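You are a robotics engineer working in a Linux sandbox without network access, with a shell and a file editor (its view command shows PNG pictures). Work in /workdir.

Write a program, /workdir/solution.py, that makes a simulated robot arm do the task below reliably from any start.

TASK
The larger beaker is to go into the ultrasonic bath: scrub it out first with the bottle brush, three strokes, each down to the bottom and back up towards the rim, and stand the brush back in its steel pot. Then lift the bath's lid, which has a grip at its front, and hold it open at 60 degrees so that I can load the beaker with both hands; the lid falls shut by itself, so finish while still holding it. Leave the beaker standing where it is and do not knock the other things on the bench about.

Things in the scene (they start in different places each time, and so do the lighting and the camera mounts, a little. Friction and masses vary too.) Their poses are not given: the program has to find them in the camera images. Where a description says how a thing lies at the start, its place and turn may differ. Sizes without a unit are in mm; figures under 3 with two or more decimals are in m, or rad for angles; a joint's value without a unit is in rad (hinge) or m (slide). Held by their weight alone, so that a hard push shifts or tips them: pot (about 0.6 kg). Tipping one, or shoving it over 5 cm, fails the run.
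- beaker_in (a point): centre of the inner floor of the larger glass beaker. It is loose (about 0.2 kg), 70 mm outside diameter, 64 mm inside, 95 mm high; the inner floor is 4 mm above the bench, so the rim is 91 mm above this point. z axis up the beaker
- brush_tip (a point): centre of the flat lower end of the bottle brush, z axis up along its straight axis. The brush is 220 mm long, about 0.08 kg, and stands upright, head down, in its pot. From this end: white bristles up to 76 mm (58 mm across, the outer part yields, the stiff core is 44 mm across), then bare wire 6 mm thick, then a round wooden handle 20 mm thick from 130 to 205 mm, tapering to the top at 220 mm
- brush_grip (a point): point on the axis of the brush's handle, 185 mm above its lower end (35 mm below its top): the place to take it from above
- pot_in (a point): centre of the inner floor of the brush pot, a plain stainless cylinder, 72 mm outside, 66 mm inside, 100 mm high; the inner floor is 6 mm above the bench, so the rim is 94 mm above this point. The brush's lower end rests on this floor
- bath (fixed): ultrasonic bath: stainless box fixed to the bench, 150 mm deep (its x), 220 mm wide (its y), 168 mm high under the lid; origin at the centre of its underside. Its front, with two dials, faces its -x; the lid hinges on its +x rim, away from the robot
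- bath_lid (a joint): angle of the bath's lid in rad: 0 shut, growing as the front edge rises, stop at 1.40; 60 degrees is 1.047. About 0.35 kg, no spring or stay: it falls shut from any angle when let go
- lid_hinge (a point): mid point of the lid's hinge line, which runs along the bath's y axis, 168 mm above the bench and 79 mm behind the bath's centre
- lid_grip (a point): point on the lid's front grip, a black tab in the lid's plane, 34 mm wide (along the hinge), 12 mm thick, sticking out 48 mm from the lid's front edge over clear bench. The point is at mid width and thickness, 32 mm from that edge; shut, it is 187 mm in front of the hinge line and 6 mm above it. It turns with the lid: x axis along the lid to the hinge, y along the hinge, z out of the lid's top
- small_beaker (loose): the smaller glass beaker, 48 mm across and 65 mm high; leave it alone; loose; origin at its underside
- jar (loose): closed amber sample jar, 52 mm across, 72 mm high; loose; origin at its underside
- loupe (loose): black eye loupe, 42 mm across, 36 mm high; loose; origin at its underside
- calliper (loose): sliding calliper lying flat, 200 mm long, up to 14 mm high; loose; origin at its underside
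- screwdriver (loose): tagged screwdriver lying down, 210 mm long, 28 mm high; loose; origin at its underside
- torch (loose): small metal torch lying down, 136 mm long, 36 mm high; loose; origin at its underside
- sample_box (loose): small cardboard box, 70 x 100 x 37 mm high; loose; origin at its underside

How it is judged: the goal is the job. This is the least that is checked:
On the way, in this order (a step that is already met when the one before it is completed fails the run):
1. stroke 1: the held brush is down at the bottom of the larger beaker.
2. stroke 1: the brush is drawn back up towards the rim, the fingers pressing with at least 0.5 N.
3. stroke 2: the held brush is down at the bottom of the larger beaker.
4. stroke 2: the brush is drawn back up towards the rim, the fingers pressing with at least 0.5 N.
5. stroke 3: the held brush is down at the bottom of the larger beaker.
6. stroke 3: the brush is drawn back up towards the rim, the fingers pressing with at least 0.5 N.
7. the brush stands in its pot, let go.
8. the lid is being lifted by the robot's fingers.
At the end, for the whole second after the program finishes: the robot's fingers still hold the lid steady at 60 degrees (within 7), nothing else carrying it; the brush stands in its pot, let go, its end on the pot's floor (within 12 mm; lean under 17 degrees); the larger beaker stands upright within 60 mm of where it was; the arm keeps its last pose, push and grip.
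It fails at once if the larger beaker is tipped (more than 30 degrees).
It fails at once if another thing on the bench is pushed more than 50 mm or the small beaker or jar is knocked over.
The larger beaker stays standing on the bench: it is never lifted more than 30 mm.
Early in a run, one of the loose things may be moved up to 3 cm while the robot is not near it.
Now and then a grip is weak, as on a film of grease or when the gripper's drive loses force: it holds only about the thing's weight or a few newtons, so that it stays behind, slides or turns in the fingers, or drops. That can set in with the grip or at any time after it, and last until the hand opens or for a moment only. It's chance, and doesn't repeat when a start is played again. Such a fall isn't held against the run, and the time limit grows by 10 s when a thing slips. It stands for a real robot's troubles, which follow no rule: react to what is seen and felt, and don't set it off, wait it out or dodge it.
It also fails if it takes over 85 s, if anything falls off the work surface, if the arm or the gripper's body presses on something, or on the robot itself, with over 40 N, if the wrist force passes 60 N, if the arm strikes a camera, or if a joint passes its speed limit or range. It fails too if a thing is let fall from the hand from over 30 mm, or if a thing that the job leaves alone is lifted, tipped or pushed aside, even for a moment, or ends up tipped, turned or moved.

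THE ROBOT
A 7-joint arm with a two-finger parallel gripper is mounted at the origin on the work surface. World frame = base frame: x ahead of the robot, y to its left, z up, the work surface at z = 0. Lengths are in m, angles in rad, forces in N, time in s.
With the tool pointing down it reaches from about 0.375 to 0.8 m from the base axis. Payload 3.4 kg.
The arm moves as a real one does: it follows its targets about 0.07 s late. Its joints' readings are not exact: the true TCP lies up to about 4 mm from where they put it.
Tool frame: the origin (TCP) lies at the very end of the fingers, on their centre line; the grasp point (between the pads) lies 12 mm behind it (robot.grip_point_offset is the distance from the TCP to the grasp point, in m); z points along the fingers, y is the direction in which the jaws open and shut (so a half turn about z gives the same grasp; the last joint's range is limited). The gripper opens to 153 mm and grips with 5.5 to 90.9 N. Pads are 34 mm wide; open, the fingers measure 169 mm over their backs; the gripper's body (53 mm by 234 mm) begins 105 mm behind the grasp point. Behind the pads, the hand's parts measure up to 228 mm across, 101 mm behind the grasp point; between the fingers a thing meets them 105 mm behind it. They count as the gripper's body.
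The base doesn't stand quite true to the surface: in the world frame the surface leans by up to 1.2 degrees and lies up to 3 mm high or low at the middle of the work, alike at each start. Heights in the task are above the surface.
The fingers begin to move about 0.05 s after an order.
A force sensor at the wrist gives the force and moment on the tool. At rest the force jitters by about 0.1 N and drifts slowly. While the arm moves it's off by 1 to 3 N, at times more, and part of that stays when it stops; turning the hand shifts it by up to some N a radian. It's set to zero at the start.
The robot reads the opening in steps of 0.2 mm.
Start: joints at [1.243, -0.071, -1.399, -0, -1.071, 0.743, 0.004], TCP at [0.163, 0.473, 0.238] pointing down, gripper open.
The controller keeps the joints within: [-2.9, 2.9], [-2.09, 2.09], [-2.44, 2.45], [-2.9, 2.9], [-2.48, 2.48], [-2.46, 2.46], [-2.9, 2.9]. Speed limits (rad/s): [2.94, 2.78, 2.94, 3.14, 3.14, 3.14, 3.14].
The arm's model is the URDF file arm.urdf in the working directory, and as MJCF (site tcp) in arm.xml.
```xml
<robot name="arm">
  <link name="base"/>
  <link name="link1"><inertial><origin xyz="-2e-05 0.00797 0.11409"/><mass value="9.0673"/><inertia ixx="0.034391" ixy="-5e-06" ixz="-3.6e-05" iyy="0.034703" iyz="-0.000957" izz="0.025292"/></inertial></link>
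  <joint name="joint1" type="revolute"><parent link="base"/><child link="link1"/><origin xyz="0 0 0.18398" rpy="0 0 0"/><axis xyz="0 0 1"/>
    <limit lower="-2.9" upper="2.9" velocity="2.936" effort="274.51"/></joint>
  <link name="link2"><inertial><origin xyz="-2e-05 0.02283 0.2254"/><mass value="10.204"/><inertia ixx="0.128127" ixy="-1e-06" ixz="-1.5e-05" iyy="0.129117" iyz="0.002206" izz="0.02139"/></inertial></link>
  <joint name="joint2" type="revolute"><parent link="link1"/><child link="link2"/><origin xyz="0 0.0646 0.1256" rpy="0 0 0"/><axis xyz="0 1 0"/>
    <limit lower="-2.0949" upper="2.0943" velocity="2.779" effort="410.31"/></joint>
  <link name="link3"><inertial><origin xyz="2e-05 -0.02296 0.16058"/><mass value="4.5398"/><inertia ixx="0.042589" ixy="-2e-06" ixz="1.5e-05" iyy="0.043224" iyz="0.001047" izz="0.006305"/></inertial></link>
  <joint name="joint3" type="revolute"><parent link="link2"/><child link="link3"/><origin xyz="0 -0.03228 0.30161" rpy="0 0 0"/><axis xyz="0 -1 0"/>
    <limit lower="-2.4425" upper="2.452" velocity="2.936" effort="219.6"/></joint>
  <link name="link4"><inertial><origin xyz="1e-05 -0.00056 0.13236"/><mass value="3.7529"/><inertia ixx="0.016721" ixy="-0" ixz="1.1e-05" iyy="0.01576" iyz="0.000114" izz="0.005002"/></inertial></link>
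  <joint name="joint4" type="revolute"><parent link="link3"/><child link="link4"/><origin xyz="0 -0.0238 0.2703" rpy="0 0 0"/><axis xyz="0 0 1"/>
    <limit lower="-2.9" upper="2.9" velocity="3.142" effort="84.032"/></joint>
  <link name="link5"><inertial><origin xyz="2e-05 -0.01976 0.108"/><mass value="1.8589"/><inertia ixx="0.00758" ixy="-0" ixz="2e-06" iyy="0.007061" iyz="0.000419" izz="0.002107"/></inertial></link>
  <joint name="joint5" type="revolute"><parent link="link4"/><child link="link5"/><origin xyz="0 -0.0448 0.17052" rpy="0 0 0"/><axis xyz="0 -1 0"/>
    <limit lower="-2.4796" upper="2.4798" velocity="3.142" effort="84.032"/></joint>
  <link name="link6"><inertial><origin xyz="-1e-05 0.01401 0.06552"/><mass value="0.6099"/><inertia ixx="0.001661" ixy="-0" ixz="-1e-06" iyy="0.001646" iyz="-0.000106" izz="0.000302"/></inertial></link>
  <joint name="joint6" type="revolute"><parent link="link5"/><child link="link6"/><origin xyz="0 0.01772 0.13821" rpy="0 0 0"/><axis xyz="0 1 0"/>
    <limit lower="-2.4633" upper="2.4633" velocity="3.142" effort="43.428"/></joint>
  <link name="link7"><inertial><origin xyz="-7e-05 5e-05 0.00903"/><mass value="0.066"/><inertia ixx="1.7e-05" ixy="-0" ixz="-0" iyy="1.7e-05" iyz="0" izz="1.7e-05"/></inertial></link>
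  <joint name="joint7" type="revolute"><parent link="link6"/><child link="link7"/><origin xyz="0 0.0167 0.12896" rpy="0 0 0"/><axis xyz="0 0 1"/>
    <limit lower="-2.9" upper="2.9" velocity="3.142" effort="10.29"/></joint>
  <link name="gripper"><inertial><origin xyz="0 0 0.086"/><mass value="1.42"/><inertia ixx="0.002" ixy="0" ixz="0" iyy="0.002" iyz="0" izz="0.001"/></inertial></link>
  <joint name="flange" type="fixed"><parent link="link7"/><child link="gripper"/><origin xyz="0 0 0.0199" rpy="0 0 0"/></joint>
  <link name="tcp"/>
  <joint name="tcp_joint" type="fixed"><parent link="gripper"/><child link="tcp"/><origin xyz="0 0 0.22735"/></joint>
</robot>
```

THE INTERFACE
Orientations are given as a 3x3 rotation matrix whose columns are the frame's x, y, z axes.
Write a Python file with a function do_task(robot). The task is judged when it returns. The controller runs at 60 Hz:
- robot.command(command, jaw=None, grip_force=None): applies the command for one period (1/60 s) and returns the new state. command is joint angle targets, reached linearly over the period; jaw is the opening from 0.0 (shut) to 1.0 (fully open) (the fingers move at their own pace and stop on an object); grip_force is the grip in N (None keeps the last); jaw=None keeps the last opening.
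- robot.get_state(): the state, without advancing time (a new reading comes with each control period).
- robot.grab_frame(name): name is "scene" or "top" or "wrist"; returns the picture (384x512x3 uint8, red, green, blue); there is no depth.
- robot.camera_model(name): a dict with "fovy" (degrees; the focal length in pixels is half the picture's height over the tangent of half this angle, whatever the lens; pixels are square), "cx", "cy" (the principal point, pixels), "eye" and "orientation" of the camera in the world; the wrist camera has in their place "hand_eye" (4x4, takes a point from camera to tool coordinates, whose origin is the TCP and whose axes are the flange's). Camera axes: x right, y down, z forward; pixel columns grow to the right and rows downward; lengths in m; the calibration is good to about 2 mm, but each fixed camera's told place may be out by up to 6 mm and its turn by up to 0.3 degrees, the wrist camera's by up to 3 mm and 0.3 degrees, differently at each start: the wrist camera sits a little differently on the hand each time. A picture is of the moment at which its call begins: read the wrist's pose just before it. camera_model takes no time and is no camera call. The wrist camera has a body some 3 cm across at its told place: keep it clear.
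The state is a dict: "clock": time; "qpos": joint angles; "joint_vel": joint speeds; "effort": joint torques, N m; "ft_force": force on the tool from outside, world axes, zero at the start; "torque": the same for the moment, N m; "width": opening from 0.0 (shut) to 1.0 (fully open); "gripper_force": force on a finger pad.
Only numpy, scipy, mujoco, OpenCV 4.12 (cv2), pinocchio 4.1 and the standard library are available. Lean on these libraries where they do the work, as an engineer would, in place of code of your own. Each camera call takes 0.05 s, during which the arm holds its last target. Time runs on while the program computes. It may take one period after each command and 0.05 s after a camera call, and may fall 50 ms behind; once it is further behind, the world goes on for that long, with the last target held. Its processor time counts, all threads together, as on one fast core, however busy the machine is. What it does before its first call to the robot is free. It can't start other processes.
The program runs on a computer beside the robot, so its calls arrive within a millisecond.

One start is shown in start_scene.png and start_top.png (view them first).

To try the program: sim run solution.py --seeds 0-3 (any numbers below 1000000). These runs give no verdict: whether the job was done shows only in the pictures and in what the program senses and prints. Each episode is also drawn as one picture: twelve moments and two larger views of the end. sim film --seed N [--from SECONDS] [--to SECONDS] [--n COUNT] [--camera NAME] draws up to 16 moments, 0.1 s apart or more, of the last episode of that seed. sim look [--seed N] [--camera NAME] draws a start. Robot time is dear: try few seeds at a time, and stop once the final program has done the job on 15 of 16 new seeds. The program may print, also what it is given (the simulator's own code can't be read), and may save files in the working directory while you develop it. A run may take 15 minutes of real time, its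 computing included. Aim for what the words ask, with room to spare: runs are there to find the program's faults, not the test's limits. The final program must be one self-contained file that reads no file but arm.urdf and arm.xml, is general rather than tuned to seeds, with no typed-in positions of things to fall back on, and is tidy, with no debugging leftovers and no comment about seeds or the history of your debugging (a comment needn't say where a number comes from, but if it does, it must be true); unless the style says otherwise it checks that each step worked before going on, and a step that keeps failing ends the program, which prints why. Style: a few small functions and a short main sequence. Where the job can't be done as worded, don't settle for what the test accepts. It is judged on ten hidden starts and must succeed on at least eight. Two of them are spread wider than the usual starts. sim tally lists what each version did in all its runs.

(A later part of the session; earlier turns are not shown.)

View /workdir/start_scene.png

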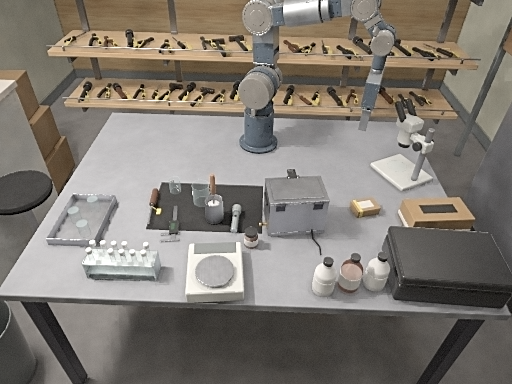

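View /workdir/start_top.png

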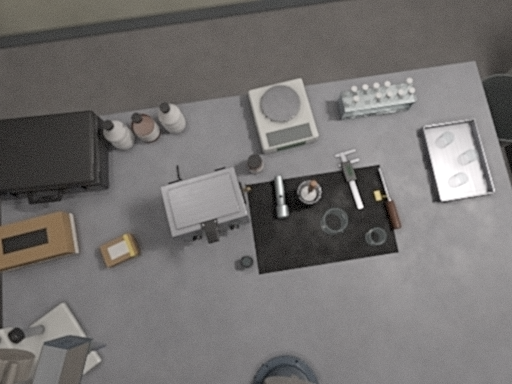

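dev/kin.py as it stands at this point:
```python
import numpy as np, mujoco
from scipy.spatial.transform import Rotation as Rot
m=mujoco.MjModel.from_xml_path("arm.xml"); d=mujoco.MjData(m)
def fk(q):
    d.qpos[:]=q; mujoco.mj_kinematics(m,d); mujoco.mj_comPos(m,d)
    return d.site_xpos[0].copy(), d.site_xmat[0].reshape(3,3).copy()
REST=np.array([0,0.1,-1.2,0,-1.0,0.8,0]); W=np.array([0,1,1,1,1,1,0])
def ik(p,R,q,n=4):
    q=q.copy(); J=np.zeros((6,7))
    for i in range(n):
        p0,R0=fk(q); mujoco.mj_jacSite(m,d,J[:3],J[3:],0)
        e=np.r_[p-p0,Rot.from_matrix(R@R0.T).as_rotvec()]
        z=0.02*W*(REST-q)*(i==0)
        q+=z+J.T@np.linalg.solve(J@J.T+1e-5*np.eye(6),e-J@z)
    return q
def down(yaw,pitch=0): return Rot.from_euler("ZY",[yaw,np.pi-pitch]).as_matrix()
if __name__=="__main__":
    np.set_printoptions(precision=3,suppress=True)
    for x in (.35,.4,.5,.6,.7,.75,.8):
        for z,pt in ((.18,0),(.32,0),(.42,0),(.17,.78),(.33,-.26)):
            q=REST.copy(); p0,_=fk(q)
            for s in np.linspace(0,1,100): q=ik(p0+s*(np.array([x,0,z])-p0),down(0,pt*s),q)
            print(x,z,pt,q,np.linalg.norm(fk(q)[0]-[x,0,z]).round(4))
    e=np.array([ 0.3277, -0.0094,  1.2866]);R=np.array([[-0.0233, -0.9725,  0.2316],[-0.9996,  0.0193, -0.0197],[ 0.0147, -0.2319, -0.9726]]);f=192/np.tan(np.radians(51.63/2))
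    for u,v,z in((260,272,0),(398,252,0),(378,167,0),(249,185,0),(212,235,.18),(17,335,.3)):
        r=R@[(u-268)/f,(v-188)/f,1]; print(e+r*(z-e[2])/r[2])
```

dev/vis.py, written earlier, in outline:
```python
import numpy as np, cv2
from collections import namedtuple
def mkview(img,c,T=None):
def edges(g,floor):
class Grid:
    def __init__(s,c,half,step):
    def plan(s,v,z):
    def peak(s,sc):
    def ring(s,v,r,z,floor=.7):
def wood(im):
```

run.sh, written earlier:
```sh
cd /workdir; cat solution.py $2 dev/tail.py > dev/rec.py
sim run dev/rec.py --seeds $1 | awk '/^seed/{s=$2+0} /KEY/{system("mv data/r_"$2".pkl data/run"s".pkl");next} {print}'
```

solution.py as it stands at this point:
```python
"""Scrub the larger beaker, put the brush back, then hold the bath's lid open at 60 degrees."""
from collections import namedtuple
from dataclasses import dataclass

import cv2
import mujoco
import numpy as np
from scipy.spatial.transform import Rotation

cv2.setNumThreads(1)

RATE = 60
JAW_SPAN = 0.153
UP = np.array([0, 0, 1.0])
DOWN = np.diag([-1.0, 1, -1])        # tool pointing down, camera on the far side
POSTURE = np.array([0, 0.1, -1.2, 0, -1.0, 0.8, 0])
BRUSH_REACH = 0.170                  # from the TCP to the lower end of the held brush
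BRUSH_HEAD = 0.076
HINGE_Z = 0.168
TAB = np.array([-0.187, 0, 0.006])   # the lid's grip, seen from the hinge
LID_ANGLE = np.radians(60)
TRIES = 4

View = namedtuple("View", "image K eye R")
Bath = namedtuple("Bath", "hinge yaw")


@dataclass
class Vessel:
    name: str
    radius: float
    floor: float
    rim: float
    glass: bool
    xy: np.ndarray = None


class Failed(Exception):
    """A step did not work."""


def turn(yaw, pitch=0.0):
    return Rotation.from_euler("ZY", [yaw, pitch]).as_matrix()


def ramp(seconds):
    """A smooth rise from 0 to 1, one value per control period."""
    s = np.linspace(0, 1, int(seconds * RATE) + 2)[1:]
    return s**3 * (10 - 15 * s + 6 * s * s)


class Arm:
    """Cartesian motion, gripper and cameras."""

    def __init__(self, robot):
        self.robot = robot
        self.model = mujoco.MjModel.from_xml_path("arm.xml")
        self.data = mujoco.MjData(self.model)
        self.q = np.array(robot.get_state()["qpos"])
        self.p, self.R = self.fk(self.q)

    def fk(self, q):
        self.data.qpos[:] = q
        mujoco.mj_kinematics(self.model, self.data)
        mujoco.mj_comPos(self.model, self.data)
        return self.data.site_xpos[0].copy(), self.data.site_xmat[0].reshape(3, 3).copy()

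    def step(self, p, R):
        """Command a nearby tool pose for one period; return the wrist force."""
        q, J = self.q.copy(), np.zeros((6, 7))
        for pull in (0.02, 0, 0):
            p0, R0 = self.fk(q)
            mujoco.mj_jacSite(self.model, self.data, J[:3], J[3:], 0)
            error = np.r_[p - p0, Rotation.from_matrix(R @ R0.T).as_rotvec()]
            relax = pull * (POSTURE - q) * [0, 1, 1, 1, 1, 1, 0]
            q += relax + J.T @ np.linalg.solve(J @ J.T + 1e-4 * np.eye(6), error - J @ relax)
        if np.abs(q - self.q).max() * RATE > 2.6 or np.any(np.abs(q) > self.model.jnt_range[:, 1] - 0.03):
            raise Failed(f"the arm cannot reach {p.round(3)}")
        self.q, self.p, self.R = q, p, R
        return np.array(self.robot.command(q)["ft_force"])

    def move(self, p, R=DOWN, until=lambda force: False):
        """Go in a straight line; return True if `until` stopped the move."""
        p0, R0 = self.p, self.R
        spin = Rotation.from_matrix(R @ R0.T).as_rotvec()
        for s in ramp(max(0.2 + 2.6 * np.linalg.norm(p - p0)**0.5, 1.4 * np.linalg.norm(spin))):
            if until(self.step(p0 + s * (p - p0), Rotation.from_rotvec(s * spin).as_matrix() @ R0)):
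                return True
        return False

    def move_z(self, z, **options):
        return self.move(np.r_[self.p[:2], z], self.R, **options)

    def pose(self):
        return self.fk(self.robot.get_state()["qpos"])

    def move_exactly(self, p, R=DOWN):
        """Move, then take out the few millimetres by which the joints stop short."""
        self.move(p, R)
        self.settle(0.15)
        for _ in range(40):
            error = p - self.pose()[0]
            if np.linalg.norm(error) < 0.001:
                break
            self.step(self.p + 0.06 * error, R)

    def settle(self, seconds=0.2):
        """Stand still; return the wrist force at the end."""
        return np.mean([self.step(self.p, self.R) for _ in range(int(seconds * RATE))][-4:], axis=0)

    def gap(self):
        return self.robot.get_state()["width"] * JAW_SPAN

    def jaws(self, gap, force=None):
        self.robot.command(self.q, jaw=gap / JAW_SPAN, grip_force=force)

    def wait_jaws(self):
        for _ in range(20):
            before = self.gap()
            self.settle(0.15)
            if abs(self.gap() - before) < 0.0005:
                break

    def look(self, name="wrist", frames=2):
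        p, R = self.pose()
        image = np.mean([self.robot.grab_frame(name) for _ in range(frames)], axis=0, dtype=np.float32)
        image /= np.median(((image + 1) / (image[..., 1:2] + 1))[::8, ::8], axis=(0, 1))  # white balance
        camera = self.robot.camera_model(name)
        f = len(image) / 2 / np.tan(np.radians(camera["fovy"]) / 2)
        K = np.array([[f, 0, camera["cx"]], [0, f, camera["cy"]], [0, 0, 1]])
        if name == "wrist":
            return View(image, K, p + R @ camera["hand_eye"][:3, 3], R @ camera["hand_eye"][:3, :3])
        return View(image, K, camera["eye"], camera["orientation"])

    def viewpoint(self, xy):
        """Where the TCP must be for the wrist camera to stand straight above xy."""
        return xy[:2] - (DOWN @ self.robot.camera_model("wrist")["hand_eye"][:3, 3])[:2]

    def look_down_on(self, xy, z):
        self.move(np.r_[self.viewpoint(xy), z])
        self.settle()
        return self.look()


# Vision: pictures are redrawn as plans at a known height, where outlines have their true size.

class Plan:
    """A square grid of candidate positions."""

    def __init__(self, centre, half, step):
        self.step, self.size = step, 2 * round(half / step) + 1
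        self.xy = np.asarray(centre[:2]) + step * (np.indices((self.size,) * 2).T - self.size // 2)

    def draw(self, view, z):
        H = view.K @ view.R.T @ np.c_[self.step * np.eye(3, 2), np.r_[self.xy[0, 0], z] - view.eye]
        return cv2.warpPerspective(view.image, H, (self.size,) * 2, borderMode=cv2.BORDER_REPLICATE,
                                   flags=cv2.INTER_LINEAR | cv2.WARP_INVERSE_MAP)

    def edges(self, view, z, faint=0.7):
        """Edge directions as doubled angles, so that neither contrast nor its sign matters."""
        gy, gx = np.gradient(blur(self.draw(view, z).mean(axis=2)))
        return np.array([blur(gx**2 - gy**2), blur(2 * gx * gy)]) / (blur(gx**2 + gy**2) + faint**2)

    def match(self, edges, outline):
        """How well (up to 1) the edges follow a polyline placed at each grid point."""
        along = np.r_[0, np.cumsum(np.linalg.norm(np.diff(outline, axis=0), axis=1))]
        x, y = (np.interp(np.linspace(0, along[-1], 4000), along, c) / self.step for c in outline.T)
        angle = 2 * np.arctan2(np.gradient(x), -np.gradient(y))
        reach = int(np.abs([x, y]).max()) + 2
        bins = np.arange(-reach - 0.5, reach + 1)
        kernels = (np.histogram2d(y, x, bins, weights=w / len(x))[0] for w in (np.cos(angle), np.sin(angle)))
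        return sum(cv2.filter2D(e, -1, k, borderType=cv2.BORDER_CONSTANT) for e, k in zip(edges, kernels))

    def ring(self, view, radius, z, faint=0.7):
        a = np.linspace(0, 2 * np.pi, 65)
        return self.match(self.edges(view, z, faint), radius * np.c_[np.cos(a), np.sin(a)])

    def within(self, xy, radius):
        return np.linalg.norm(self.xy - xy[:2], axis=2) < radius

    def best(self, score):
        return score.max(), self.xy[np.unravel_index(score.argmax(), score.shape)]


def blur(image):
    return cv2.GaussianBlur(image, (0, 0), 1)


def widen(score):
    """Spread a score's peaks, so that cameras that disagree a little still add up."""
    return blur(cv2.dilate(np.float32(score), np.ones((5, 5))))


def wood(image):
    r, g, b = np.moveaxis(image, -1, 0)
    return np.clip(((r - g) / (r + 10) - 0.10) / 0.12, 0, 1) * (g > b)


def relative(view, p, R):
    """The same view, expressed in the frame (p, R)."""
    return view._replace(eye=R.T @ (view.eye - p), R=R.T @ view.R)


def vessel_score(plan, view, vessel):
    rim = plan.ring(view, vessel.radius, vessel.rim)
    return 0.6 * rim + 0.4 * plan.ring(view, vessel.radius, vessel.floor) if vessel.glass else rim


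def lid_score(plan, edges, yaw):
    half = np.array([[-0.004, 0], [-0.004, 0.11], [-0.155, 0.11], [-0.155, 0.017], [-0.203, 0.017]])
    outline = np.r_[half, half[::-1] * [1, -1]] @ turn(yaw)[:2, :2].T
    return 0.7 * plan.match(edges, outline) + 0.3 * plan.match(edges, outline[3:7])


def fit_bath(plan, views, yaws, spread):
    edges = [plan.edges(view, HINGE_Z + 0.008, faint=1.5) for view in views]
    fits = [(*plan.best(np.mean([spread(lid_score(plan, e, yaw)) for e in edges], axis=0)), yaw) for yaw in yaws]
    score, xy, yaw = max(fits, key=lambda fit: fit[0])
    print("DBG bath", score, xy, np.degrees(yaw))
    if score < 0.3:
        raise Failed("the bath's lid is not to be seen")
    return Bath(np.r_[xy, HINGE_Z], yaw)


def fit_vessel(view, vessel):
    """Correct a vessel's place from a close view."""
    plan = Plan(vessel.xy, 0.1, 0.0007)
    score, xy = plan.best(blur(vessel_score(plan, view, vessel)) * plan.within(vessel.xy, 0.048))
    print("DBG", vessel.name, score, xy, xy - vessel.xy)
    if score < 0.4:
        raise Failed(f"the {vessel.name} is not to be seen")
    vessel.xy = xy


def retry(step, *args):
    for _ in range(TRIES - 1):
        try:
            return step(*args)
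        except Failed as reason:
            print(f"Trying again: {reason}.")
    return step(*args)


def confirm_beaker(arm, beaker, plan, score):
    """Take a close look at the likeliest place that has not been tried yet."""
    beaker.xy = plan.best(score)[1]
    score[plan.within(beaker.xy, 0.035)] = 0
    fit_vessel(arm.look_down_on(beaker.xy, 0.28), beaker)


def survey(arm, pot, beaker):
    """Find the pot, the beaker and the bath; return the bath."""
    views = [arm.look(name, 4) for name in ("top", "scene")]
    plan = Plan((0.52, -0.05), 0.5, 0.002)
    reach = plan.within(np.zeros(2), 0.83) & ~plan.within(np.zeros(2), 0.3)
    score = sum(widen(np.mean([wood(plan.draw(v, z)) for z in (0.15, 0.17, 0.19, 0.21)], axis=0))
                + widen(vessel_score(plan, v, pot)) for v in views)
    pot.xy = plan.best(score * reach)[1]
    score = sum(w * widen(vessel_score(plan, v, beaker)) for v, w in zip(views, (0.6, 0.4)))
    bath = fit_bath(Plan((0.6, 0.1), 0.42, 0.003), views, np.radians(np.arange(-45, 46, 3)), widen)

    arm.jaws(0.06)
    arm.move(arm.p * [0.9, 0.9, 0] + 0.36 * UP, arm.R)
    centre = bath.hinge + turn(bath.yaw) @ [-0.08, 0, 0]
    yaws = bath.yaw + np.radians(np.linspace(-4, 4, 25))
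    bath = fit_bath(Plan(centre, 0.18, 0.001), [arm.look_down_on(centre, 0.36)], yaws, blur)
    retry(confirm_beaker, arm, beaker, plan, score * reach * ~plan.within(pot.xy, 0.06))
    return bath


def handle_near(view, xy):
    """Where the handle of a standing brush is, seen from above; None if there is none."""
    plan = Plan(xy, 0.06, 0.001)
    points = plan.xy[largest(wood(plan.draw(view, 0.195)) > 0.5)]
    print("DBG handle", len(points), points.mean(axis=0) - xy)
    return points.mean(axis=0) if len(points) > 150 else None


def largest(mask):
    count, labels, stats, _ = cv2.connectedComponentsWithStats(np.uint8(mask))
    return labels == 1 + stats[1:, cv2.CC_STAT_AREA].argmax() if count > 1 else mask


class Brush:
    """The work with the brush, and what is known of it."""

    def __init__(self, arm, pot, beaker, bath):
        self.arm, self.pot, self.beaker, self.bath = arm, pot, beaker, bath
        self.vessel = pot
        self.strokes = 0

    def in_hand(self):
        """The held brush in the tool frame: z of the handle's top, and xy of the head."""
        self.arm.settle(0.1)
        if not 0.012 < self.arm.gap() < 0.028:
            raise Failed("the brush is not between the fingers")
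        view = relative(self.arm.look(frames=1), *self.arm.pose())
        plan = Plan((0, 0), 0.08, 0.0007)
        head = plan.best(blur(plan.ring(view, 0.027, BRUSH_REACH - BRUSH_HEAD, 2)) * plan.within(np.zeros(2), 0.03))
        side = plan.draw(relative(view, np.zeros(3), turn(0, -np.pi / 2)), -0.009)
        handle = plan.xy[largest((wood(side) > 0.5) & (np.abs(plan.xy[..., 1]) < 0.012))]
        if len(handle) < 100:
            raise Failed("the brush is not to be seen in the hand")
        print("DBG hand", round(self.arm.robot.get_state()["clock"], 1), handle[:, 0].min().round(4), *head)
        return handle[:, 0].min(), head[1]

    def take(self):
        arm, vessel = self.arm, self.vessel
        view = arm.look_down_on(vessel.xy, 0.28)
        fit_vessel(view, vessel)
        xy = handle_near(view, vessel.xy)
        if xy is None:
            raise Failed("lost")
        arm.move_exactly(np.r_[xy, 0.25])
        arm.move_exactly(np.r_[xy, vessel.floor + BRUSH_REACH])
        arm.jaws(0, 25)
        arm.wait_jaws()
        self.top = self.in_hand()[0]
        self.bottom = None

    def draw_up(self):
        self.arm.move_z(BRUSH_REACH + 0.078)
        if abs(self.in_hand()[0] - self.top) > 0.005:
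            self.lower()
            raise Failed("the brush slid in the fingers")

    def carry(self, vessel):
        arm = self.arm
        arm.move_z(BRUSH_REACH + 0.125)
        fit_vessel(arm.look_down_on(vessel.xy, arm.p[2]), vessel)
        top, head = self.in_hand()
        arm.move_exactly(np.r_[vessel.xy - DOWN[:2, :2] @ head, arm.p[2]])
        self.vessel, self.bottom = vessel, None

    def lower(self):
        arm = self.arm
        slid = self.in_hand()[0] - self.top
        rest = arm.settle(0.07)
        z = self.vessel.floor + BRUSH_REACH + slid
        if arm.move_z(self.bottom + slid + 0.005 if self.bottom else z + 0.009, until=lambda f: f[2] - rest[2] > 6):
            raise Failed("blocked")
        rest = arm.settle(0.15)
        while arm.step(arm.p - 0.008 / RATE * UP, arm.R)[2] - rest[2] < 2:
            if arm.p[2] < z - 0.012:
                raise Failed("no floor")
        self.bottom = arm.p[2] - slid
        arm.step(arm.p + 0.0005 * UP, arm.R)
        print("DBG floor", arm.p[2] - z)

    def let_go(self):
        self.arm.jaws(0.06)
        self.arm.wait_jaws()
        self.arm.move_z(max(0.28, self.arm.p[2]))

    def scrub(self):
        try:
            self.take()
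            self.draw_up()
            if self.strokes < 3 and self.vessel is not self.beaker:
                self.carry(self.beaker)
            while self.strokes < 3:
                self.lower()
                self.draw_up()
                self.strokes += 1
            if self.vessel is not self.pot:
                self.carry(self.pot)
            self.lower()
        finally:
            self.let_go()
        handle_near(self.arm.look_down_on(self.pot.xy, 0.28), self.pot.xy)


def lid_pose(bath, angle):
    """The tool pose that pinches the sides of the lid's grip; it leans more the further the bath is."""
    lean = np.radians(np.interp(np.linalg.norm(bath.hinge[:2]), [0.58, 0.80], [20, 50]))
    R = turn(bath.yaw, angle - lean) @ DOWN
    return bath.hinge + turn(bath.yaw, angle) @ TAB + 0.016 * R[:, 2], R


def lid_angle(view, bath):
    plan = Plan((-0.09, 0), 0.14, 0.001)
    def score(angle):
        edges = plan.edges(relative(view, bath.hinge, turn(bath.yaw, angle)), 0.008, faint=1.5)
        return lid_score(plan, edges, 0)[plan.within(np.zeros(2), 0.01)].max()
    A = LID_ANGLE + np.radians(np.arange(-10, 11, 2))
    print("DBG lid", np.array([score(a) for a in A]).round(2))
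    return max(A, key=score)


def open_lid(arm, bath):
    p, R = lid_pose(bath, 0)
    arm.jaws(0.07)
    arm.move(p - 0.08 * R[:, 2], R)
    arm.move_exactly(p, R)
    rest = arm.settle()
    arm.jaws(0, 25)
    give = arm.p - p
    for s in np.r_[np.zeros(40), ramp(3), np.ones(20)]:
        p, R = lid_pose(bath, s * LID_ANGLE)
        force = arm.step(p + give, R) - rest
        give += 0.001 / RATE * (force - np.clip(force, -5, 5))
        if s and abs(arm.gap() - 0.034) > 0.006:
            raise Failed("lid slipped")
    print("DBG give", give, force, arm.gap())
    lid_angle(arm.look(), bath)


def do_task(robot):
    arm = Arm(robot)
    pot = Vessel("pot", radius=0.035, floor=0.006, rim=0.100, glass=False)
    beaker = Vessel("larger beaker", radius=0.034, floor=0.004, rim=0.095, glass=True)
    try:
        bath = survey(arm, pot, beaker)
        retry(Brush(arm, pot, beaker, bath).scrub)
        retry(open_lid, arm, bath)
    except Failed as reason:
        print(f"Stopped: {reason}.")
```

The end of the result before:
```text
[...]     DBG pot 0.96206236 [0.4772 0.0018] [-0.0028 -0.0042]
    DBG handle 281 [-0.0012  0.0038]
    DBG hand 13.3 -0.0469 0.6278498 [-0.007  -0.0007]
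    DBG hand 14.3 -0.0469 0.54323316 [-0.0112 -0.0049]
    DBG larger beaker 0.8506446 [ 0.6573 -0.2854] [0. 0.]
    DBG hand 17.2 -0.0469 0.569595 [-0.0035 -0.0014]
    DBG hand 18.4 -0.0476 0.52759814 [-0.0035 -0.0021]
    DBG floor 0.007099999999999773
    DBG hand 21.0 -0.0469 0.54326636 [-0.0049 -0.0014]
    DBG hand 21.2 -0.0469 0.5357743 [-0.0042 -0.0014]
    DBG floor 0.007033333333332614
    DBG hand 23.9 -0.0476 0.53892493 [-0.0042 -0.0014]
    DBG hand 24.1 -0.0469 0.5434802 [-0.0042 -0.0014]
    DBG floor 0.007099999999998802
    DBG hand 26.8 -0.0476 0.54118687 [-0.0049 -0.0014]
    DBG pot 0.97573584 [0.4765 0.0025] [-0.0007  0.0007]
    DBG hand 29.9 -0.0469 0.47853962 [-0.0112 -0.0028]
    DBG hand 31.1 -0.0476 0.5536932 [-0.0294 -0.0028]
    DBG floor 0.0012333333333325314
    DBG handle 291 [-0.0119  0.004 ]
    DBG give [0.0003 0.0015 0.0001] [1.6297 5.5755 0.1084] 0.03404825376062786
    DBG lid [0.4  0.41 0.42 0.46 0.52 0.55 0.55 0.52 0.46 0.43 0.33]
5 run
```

```bash
cd /workdir; sim film --seed 9 --from 12.6 --to 18.3 --n 16 --camera wrist | tee /tmp/o; cp $(grep -o '/workdir.*png' /tmp/o) m2.png; ls data | grep -v fix
cat > dev/t3.py <<'E'
import sys,pickle,cv2,numpy as np
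sys.path[:0]=['dev','.']; from kin import fk; from vis import mkview
from solution import *
R=[]
for sd in (1,2,8,10,11,12):
  S,F,C=pickle.load(open(f'data/run{sd}.pkl','rb')); I=[];last=0
  for n,s,im in F:
    if n=='wrist' and s['width']<.15 and fk(s['qpos'])[0][2]>.28 and s['clock']-last>.6:
        last=s['clock'];v=mkview(im,C[n],(np.zeros(3),np.eye(3))); a=np.uint8(Plan((0,0),.06,.0004).draw(v,.094))[...,::-1].copy(); cv2.drawMarker(a,(150,150),(0,0,255),0,8); I.append(a)
  R.append(np.vstack(I[:4]))
cv2.imwrite('m.png',np.hstack(R))
E
python dev/t3.py
```

View /workdir/m2.png

View /workdir/m.png

```text
picture: /workdir/pics/part_0_9.png
run1.pkl
run10.pkl
run11.pkl
run12.pkl
run2.pkl
run8.pkl
survey12.pkl
```

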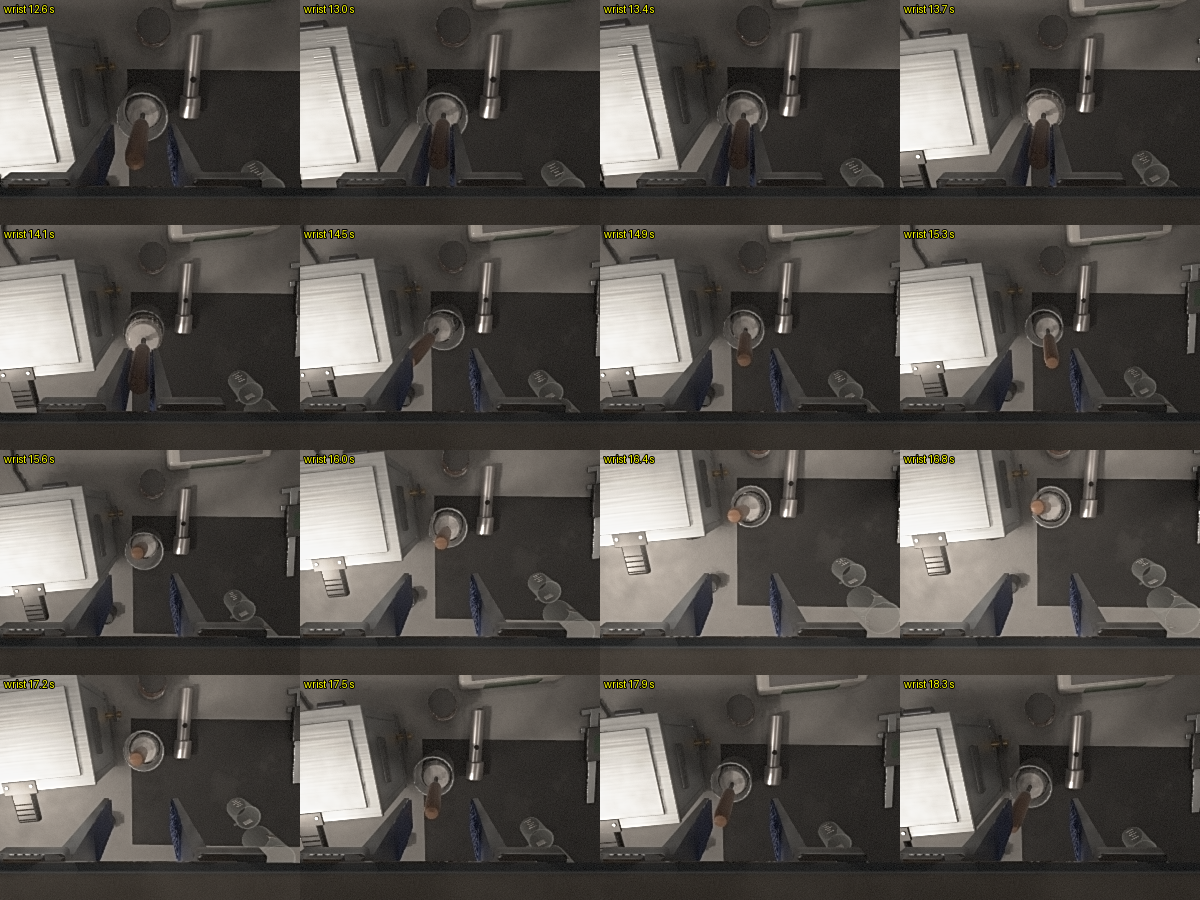

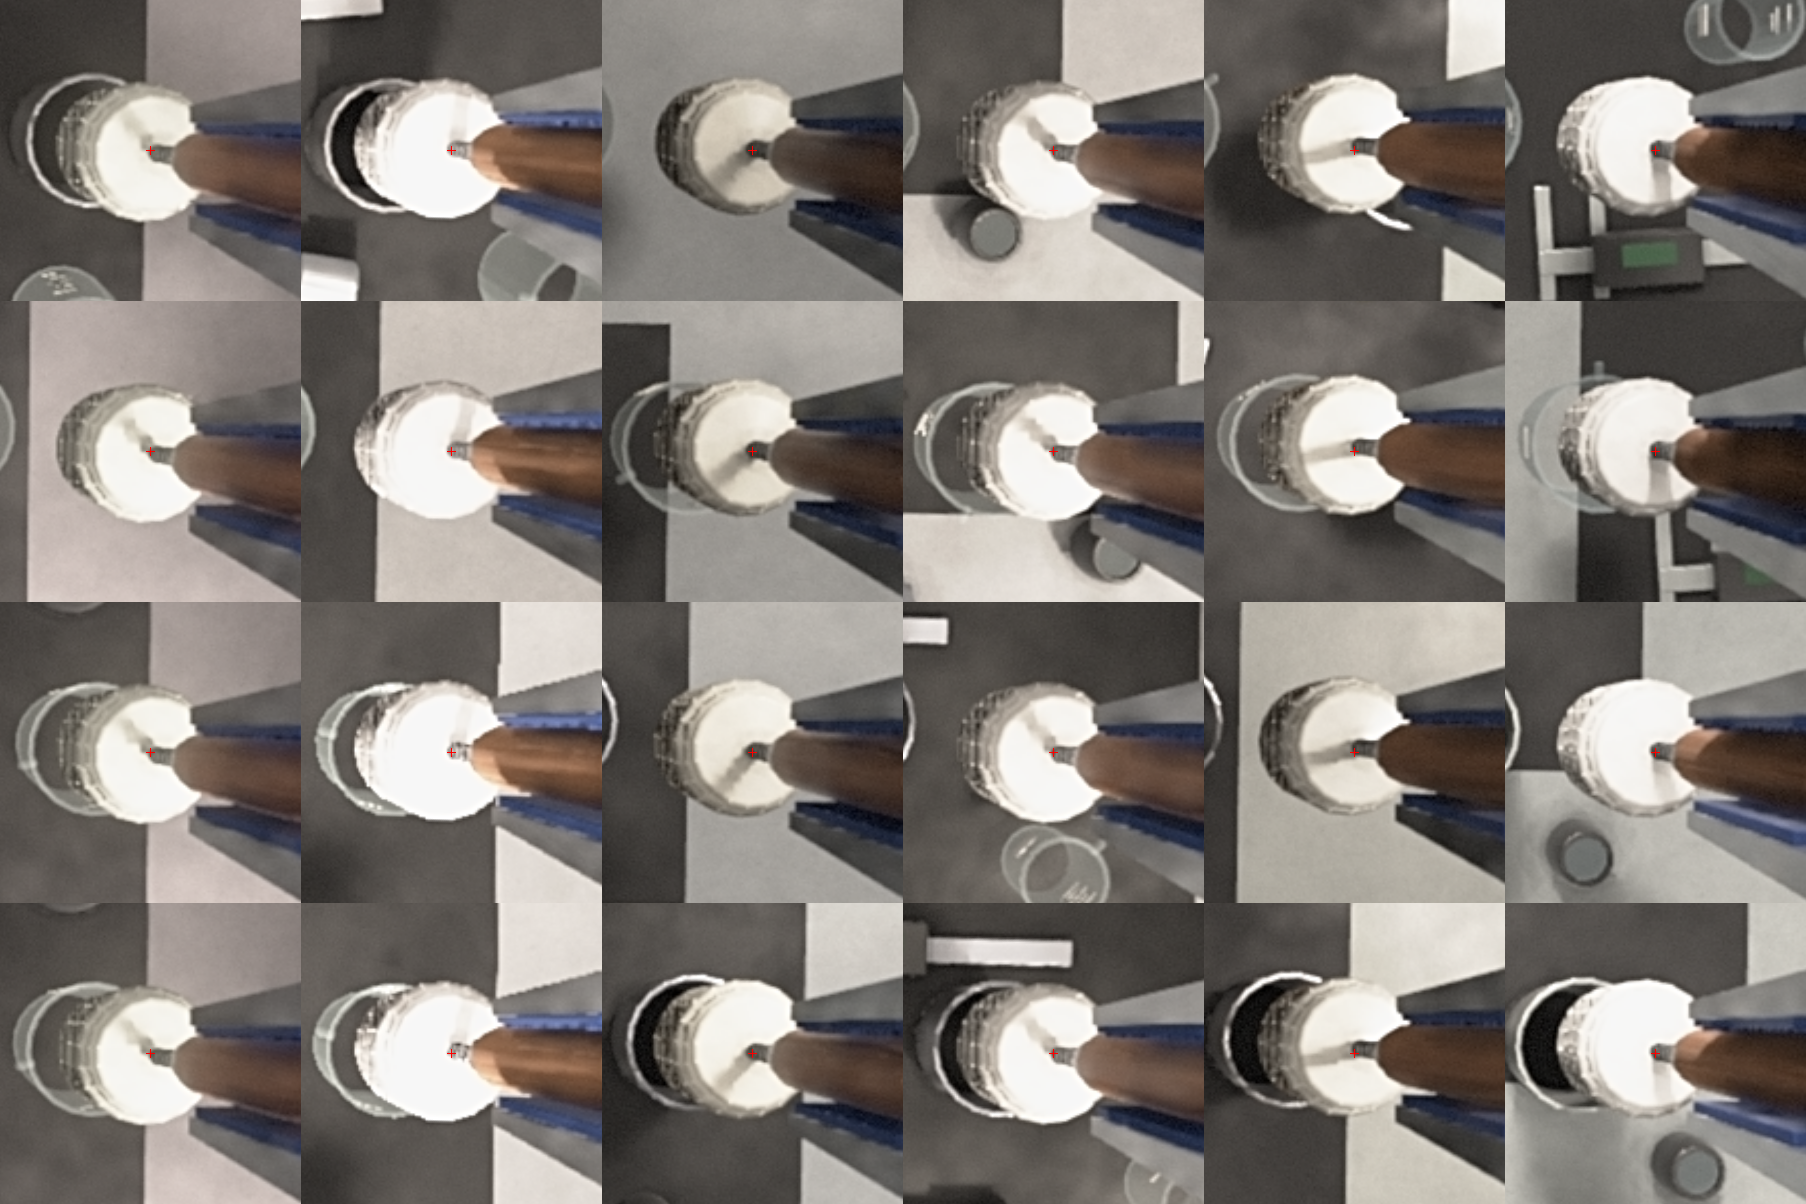

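```bash
cd /workdir; python - <<'E'
s=open('solution.py').read()
a,b=s.index('def handle_near'),s.index('def lid_pose')
s=s[:a]+'''def standing_handle(view, xy):
    """Where the handle of a brush standing near xy is, seen from above; None if there is none."""
    plan = Plan(xy, 0.06, 0.001)
    _, _, stats, centres = cv2.connectedComponentsWithStats(np.uint8(wood(plan.draw(view, 0.195)) > 0.5))
    found = plan.xy[0, 0] + plan.step * centres[1:][stats[1:, cv2.CC_STAT_AREA] > 130]
    print("DBG handle", found - xy, stats[1:, 4].max(initial=0))
    return min(found, key=lambda p: np.linalg.norm(p - xy), default=None)


def handle_top(view):
    """How far along the tool's z the wood of the held handle begins (the view is in the tool frame)."""
    plan = Plan((-0.02, 0), 0.06, 0.001)
    side = plan.draw(relative(view, np.zeros(3), turn(0, -np.pi / 2)), -0.009)
    r, _, b = blur(side)[np.abs(plan.xy[:, 0, 1]) < 0.005].mean(axis=0).T
    warmth = (r - b) / (r + b + 10)
    return plan.xy[0, np.cumsum(warmth - 0.5 * np.percentile(warmth, 80))[:90].argmin(), 0]


def passes_bath(bath, *corners):
    """Whether a brush carried along these points would come too close to the bath."""
    x, y = ((np.linspace(corners[:-1], corners[1:], 40) - bath.hinge[:2]) @ turn(bath.yaw)[:2, :2]).T
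    return np.any((np.abs(x + 0.1) < 0.145) & (np.abs(y) < 0.16))


class Brush:
    """The work with the brush. It remembers its progress, so that it can resume after a slip."""

    def __init__(self, arm, pot, beaker, bath):
        self.arm, self.pot, self.beaker, self.bath = arm, pot, beaker, bath
        self.strokes = 0
        self.vessel = pot    # what it is in or above
        self.top = None      # handle_top when it was gripped
        self.rested = None   # the TCP when it last rested on a floor

    def held(self):
        return 0.012 < self.arm.gap() < 0.028

    def slide(self):
        """How far the brush has slid down in the fingers since it was gripped."""
        self.arm.settle(0.1)
        if not self.held():
            raise Failed("the brush is not between the fingers")
        top = handle_top(relative(self.arm.look(frames=1), *self.arm.pose()))
        print("DBG hand", round(self.arm.robot.get_state()["clock"], 1), top.round(4))
        if self.top is None:
            self.top = top
        return top - self.top

    def stands_in(self, vessel):
        """The handle's place once it has stopped rocking; None if the brush is not in this vessel."""
        fit_vessel(self.arm.look_down_on(vessel.xy, CLEAR_Z), vessel)
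        seen = []
        for _ in range(60):
            seen.append(standing_handle(self.arm.look(frames=1), vessel.xy))
            if seen[-1] is None:
                return None
            if len(seen) >= 5 and np.ptp(seen[-8:], axis=0).max() < 0.006:
                break
            self.arm.settle(0.07)
        return np.mean(seen[-8:], axis=0)

    def take(self):
        arm = self.arm
        self.let_go()
        for vessel in sorted((self.pot, self.beaker), key=lambda v: v is not self.vessel):
            if (xy := self.stands_in(vessel)) is not None:
                break
        else:
            raise Failed("the brush is neither in its pot nor in the beaker")
        arm.move_exactly(np.r_[xy, 0.25])
        arm.move_exactly(np.r_[xy, vessel.floor + BRUSH_REACH])
        arm.jaws(0, 15)
        arm.wait_jaws()
        self.vessel, self.top, self.rested = vessel, None, arm.pose()[0]
        self.slide()

    def draw_up(self):
        """Raise the brush's end to just under the rim, where a slip does no harm, and check the grip."""
        self.arm.move_z(self.rested[2] + STROKE)
        if abs(self.slide()) > 0.01:
            self.lower_into(self.vessel)
            self.let_go()
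            raise Failed("the brush slid in the fingers")

    def carry_to(self, vessel):
        arm = self.arm
        high = passes_bath(self.bath, arm.p[:2], arm.viewpoint(vessel.xy), vessel.xy)
        z = BRUSH_REACH + (0.205 if high else 0.128)
        arm.move_z(z)
        fit_vessel(arm.look_down_on(vessel.xy, z + max(self.slide(), 0)), vessel)
        arm.move_exactly(np.r_[vessel.xy, z + max(self.slide(), 0)])
        self.vessel = vessel

    def lower_into(self, vessel):
        """Go down to just above the vessel's floor, then creep until the floor is felt."""
        arm = self.arm
        if self.vessel is not vessel:
            self.carry_to(vessel)
        doubt = 0.005 + BENCH_SLOPE * np.linalg.norm(arm.p[:2] - self.rested[:2])
        slide, rest = self.slide(), arm.settle(0.07)
        if arm.move_z(self.rested[2] + max(slide, 0) + doubt, until=lambda f: f[2] - rest[2] > 6 or not self.held()):
            self.vessel = None
            raise Failed(f"the brush caught or slipped on its way down the {vessel.name}")
        rest = arm.settle(0.15)
        while arm.step(arm.p - 0.008 / RATE * UP, arm.R)[2] - rest[2] < 2:
            if arm.pose()[0][2] < self.rested[2] + min(slide, 0) - doubt - 0.004:
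                self.let_go()
                raise Failed("the grip was too weak to feel the floor")
        print("DBG floor", arm.pose()[0][2] - self.rested[2], doubt)
        self.rested = arm.pose()[0] - slide * UP
        arm.step(arm.p + 0.0005 * UP, arm.R)

    def let_go(self):
        self.arm.jaws(OPEN)
        self.arm.wait_jaws()
        self.arm.move_z(max(CLEAR_Z, self.arm.p[2]))

    def scrub_and_put_back(self):
        if not self.held():
            self.take()
            self.draw_up()
        while self.strokes < 3:
            self.lower_into(self.beaker)
            self.draw_up()
            self.strokes += 1
        self.lower_into(self.pot)
        self.let_go()
        if self.stands_in(self.pot) is None:
            raise Failed("the brush does not stand in its pot")


'''+s[b:]
s=s.replace("BRUSH_HEAD = 0.076\n","""STROKE = 0.075
CLEAR_Z = 0.28                       # a TCP height at which the empty hand clears the standing brush
OPEN = 0.07                          # jaw gap for approaching the handle or the lid's grip
BENCH_SLOPE = np.radians(1.2)
""").replace("arm.jaws(0.06)","arm.jaws(OPEN)").replace("beaker.xy, 0.28","beaker.xy, CLEAR_Z")
open('solution.py','w').write(s)
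E
cat > dev/drop.py <<'E'

# fault injection: drop in mid transit, then watch
def _carry(self, vessel):
    arm = self.arm; arm.move_z(BRUSH_REACH + .128); n = [0]
    def u(f):
        n[0] += 1
        if n[0] == 55: arm.jaws(.023)
    arm.move(np.r_[arm.viewpoint(vessel.xy), arm.p[2]], until=u)
    arm.jaws(.15); arm.settle(2); arm.look(); arm.look("scene"); arm.look("top")
    for y in (-.35,-.1): arm.look_down_on(np.array([.55,y]), .4)
    raise KeyboardInterrupt
Brush.carry_to = _carry
_t = do_task
def do_task(robot):
    try: _t(robot)
    except KeyboardInterrupt: pass
E
bash dev/run.sh 9 | grep -v drawn; bash dev/run.sh 3-5 dev/drop.py | grep -v DBG
python - <<'E'
import pickle,cv2,numpy as np
R=[]
for s in (3,4,5):
    F=pickle.load(open(f'/workdir/data/run{s}.pkl','rb'))[1]; R.append(np.hstack([F[i][2][...,::-1] for i in(-7,-5,-3,-1)]))
cv2.imwrite('/workdir/m.png',np.vstack(R))
E
```

View /workdir/m.png

```text
seed 9: stopped at 8.29 s: the program stopped with an error, or used up its computing time (8.29 s, 2.09 s of it while the program computed)
  peaks (forces smoothed over 0.04 s; joint_speed as a share of its limit): {'wrist_N': 1.1, 'joint_speed': 0.37}
  printed:
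    Traceback (most recent call last):
      File "/workdir/dev/rec.py", line 463, in do_task
        try: _task(W())
             ~~~~~^^^^^
      File "/workdir/dev/rec.py", line 446, in do_task
        retry(Brush(arm, pot, beaker, bath).scrub)
              ^^^^^^^^^^^^^^^^^^^^^^^^^^^^^^^^^^^
    AttributeError: 'Brush' object has no attribute 'scrub'
    DBG bath 0.6994369 [0.693 0.193] 6.000000000000001
    DBG bath 0.83352613 [0.6894 0.1916] 5.666666666666667
    DBG larger beaker 0.8841055 [ 0.3744 -0.2748] [-0.0056 -0.0028]
1 run
seed 3: stopped at 8.02 s: the program stopped with an error, or used up its computing time (8.02 s, 2.38 s of it while the program computed)
  peaks (forces smoothed over 0.04 s; joint_speed as a share of its limit): {'wrist_N': 1.08, 'joint_speed': 0.32}
  printed:
    Traceback (most recent call last):
      File "/workdir/dev/rec.py", line 479, in do_task
        try: _task(W())
             ~~~~~^^^^^
      File "/workdir/dev/rec.py", line 464, in do_task
        try: _t(robot)
             ~~^^^^^^^
      File "/workdir/dev/rec.py", line 446, in do_task
        retry(Brush(arm, pot, beaker, bath).scrub)
              ^^^^^^^^^^^^^^^^^^^^^^^^^^^^^^^^^^^
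    AttributeError: 'Brush' object has no attribute 'scrub'
seed 4: stopped at 7.98 s: the program stopped with an error, or used up its computing time (7.98 s, 2.2 s of it while the program computed)
  peaks (forces smoothed over 0.04 s; joint_speed as a share of its limit): {'wrist_N': 1.1, 'joint_speed': 0.31}
  printed:
    Traceback (most recent call last):
      File "/workdir/dev/rec.py", line 479, in do_task
        try: _task(W())
             ~~~~~^^^^^
      File "/workdir/dev/rec.py", line 464, in do_task
        try: _t(robot)
             ~~^^^^^^^
      File "/workdir/dev/rec.py", line 446, in do_task
        retry(Brush(arm, pot, beaker, bath).scrub)
              ^^^^^^^^^^^^^^^^^^^^^^^^^^^^^^^^^^^
    AttributeError: 'Brush' object has no attribute 'scrub'
seed 5: stopped at 8.63 s: the program stopped with an error, or used up its computing time (8.63 s, 2.3 s of it while the program computed)
  peaks (forces smoothed over 0.04 s; joint_speed as a share of its limit): {'wrist_N': 1.11, 'joint_speed': 0.38}
  printed:
    Traceback (most recent call last):
      File "/workdir/dev/rec.py", line 479, in do_task
        try: _task(W())
             ~~~~~^^^^^
      File "/workdir/dev/rec.py", line 464, in do_task
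        try: _t(robot)
             ~~^^^^^^^
      File "/workdir/dev/rec.py", line 446, in do_task
        retry(Brush(arm, pot, beaker, bath).scrub)
              ^^^^^^^^^^^^^^^^^^^^^^^^^^^^^^^^^^^
    AttributeError: 'Brush' object has no attribute 'scrub'
seed 3 drawn, picture: /workdir/pics/film_33_3.png
seed 4 drawn, picture: /workdir/pics/film_33_4.png
seed 5 drawn, picture: /workdir/pics/film_33_5.png
3 run
```

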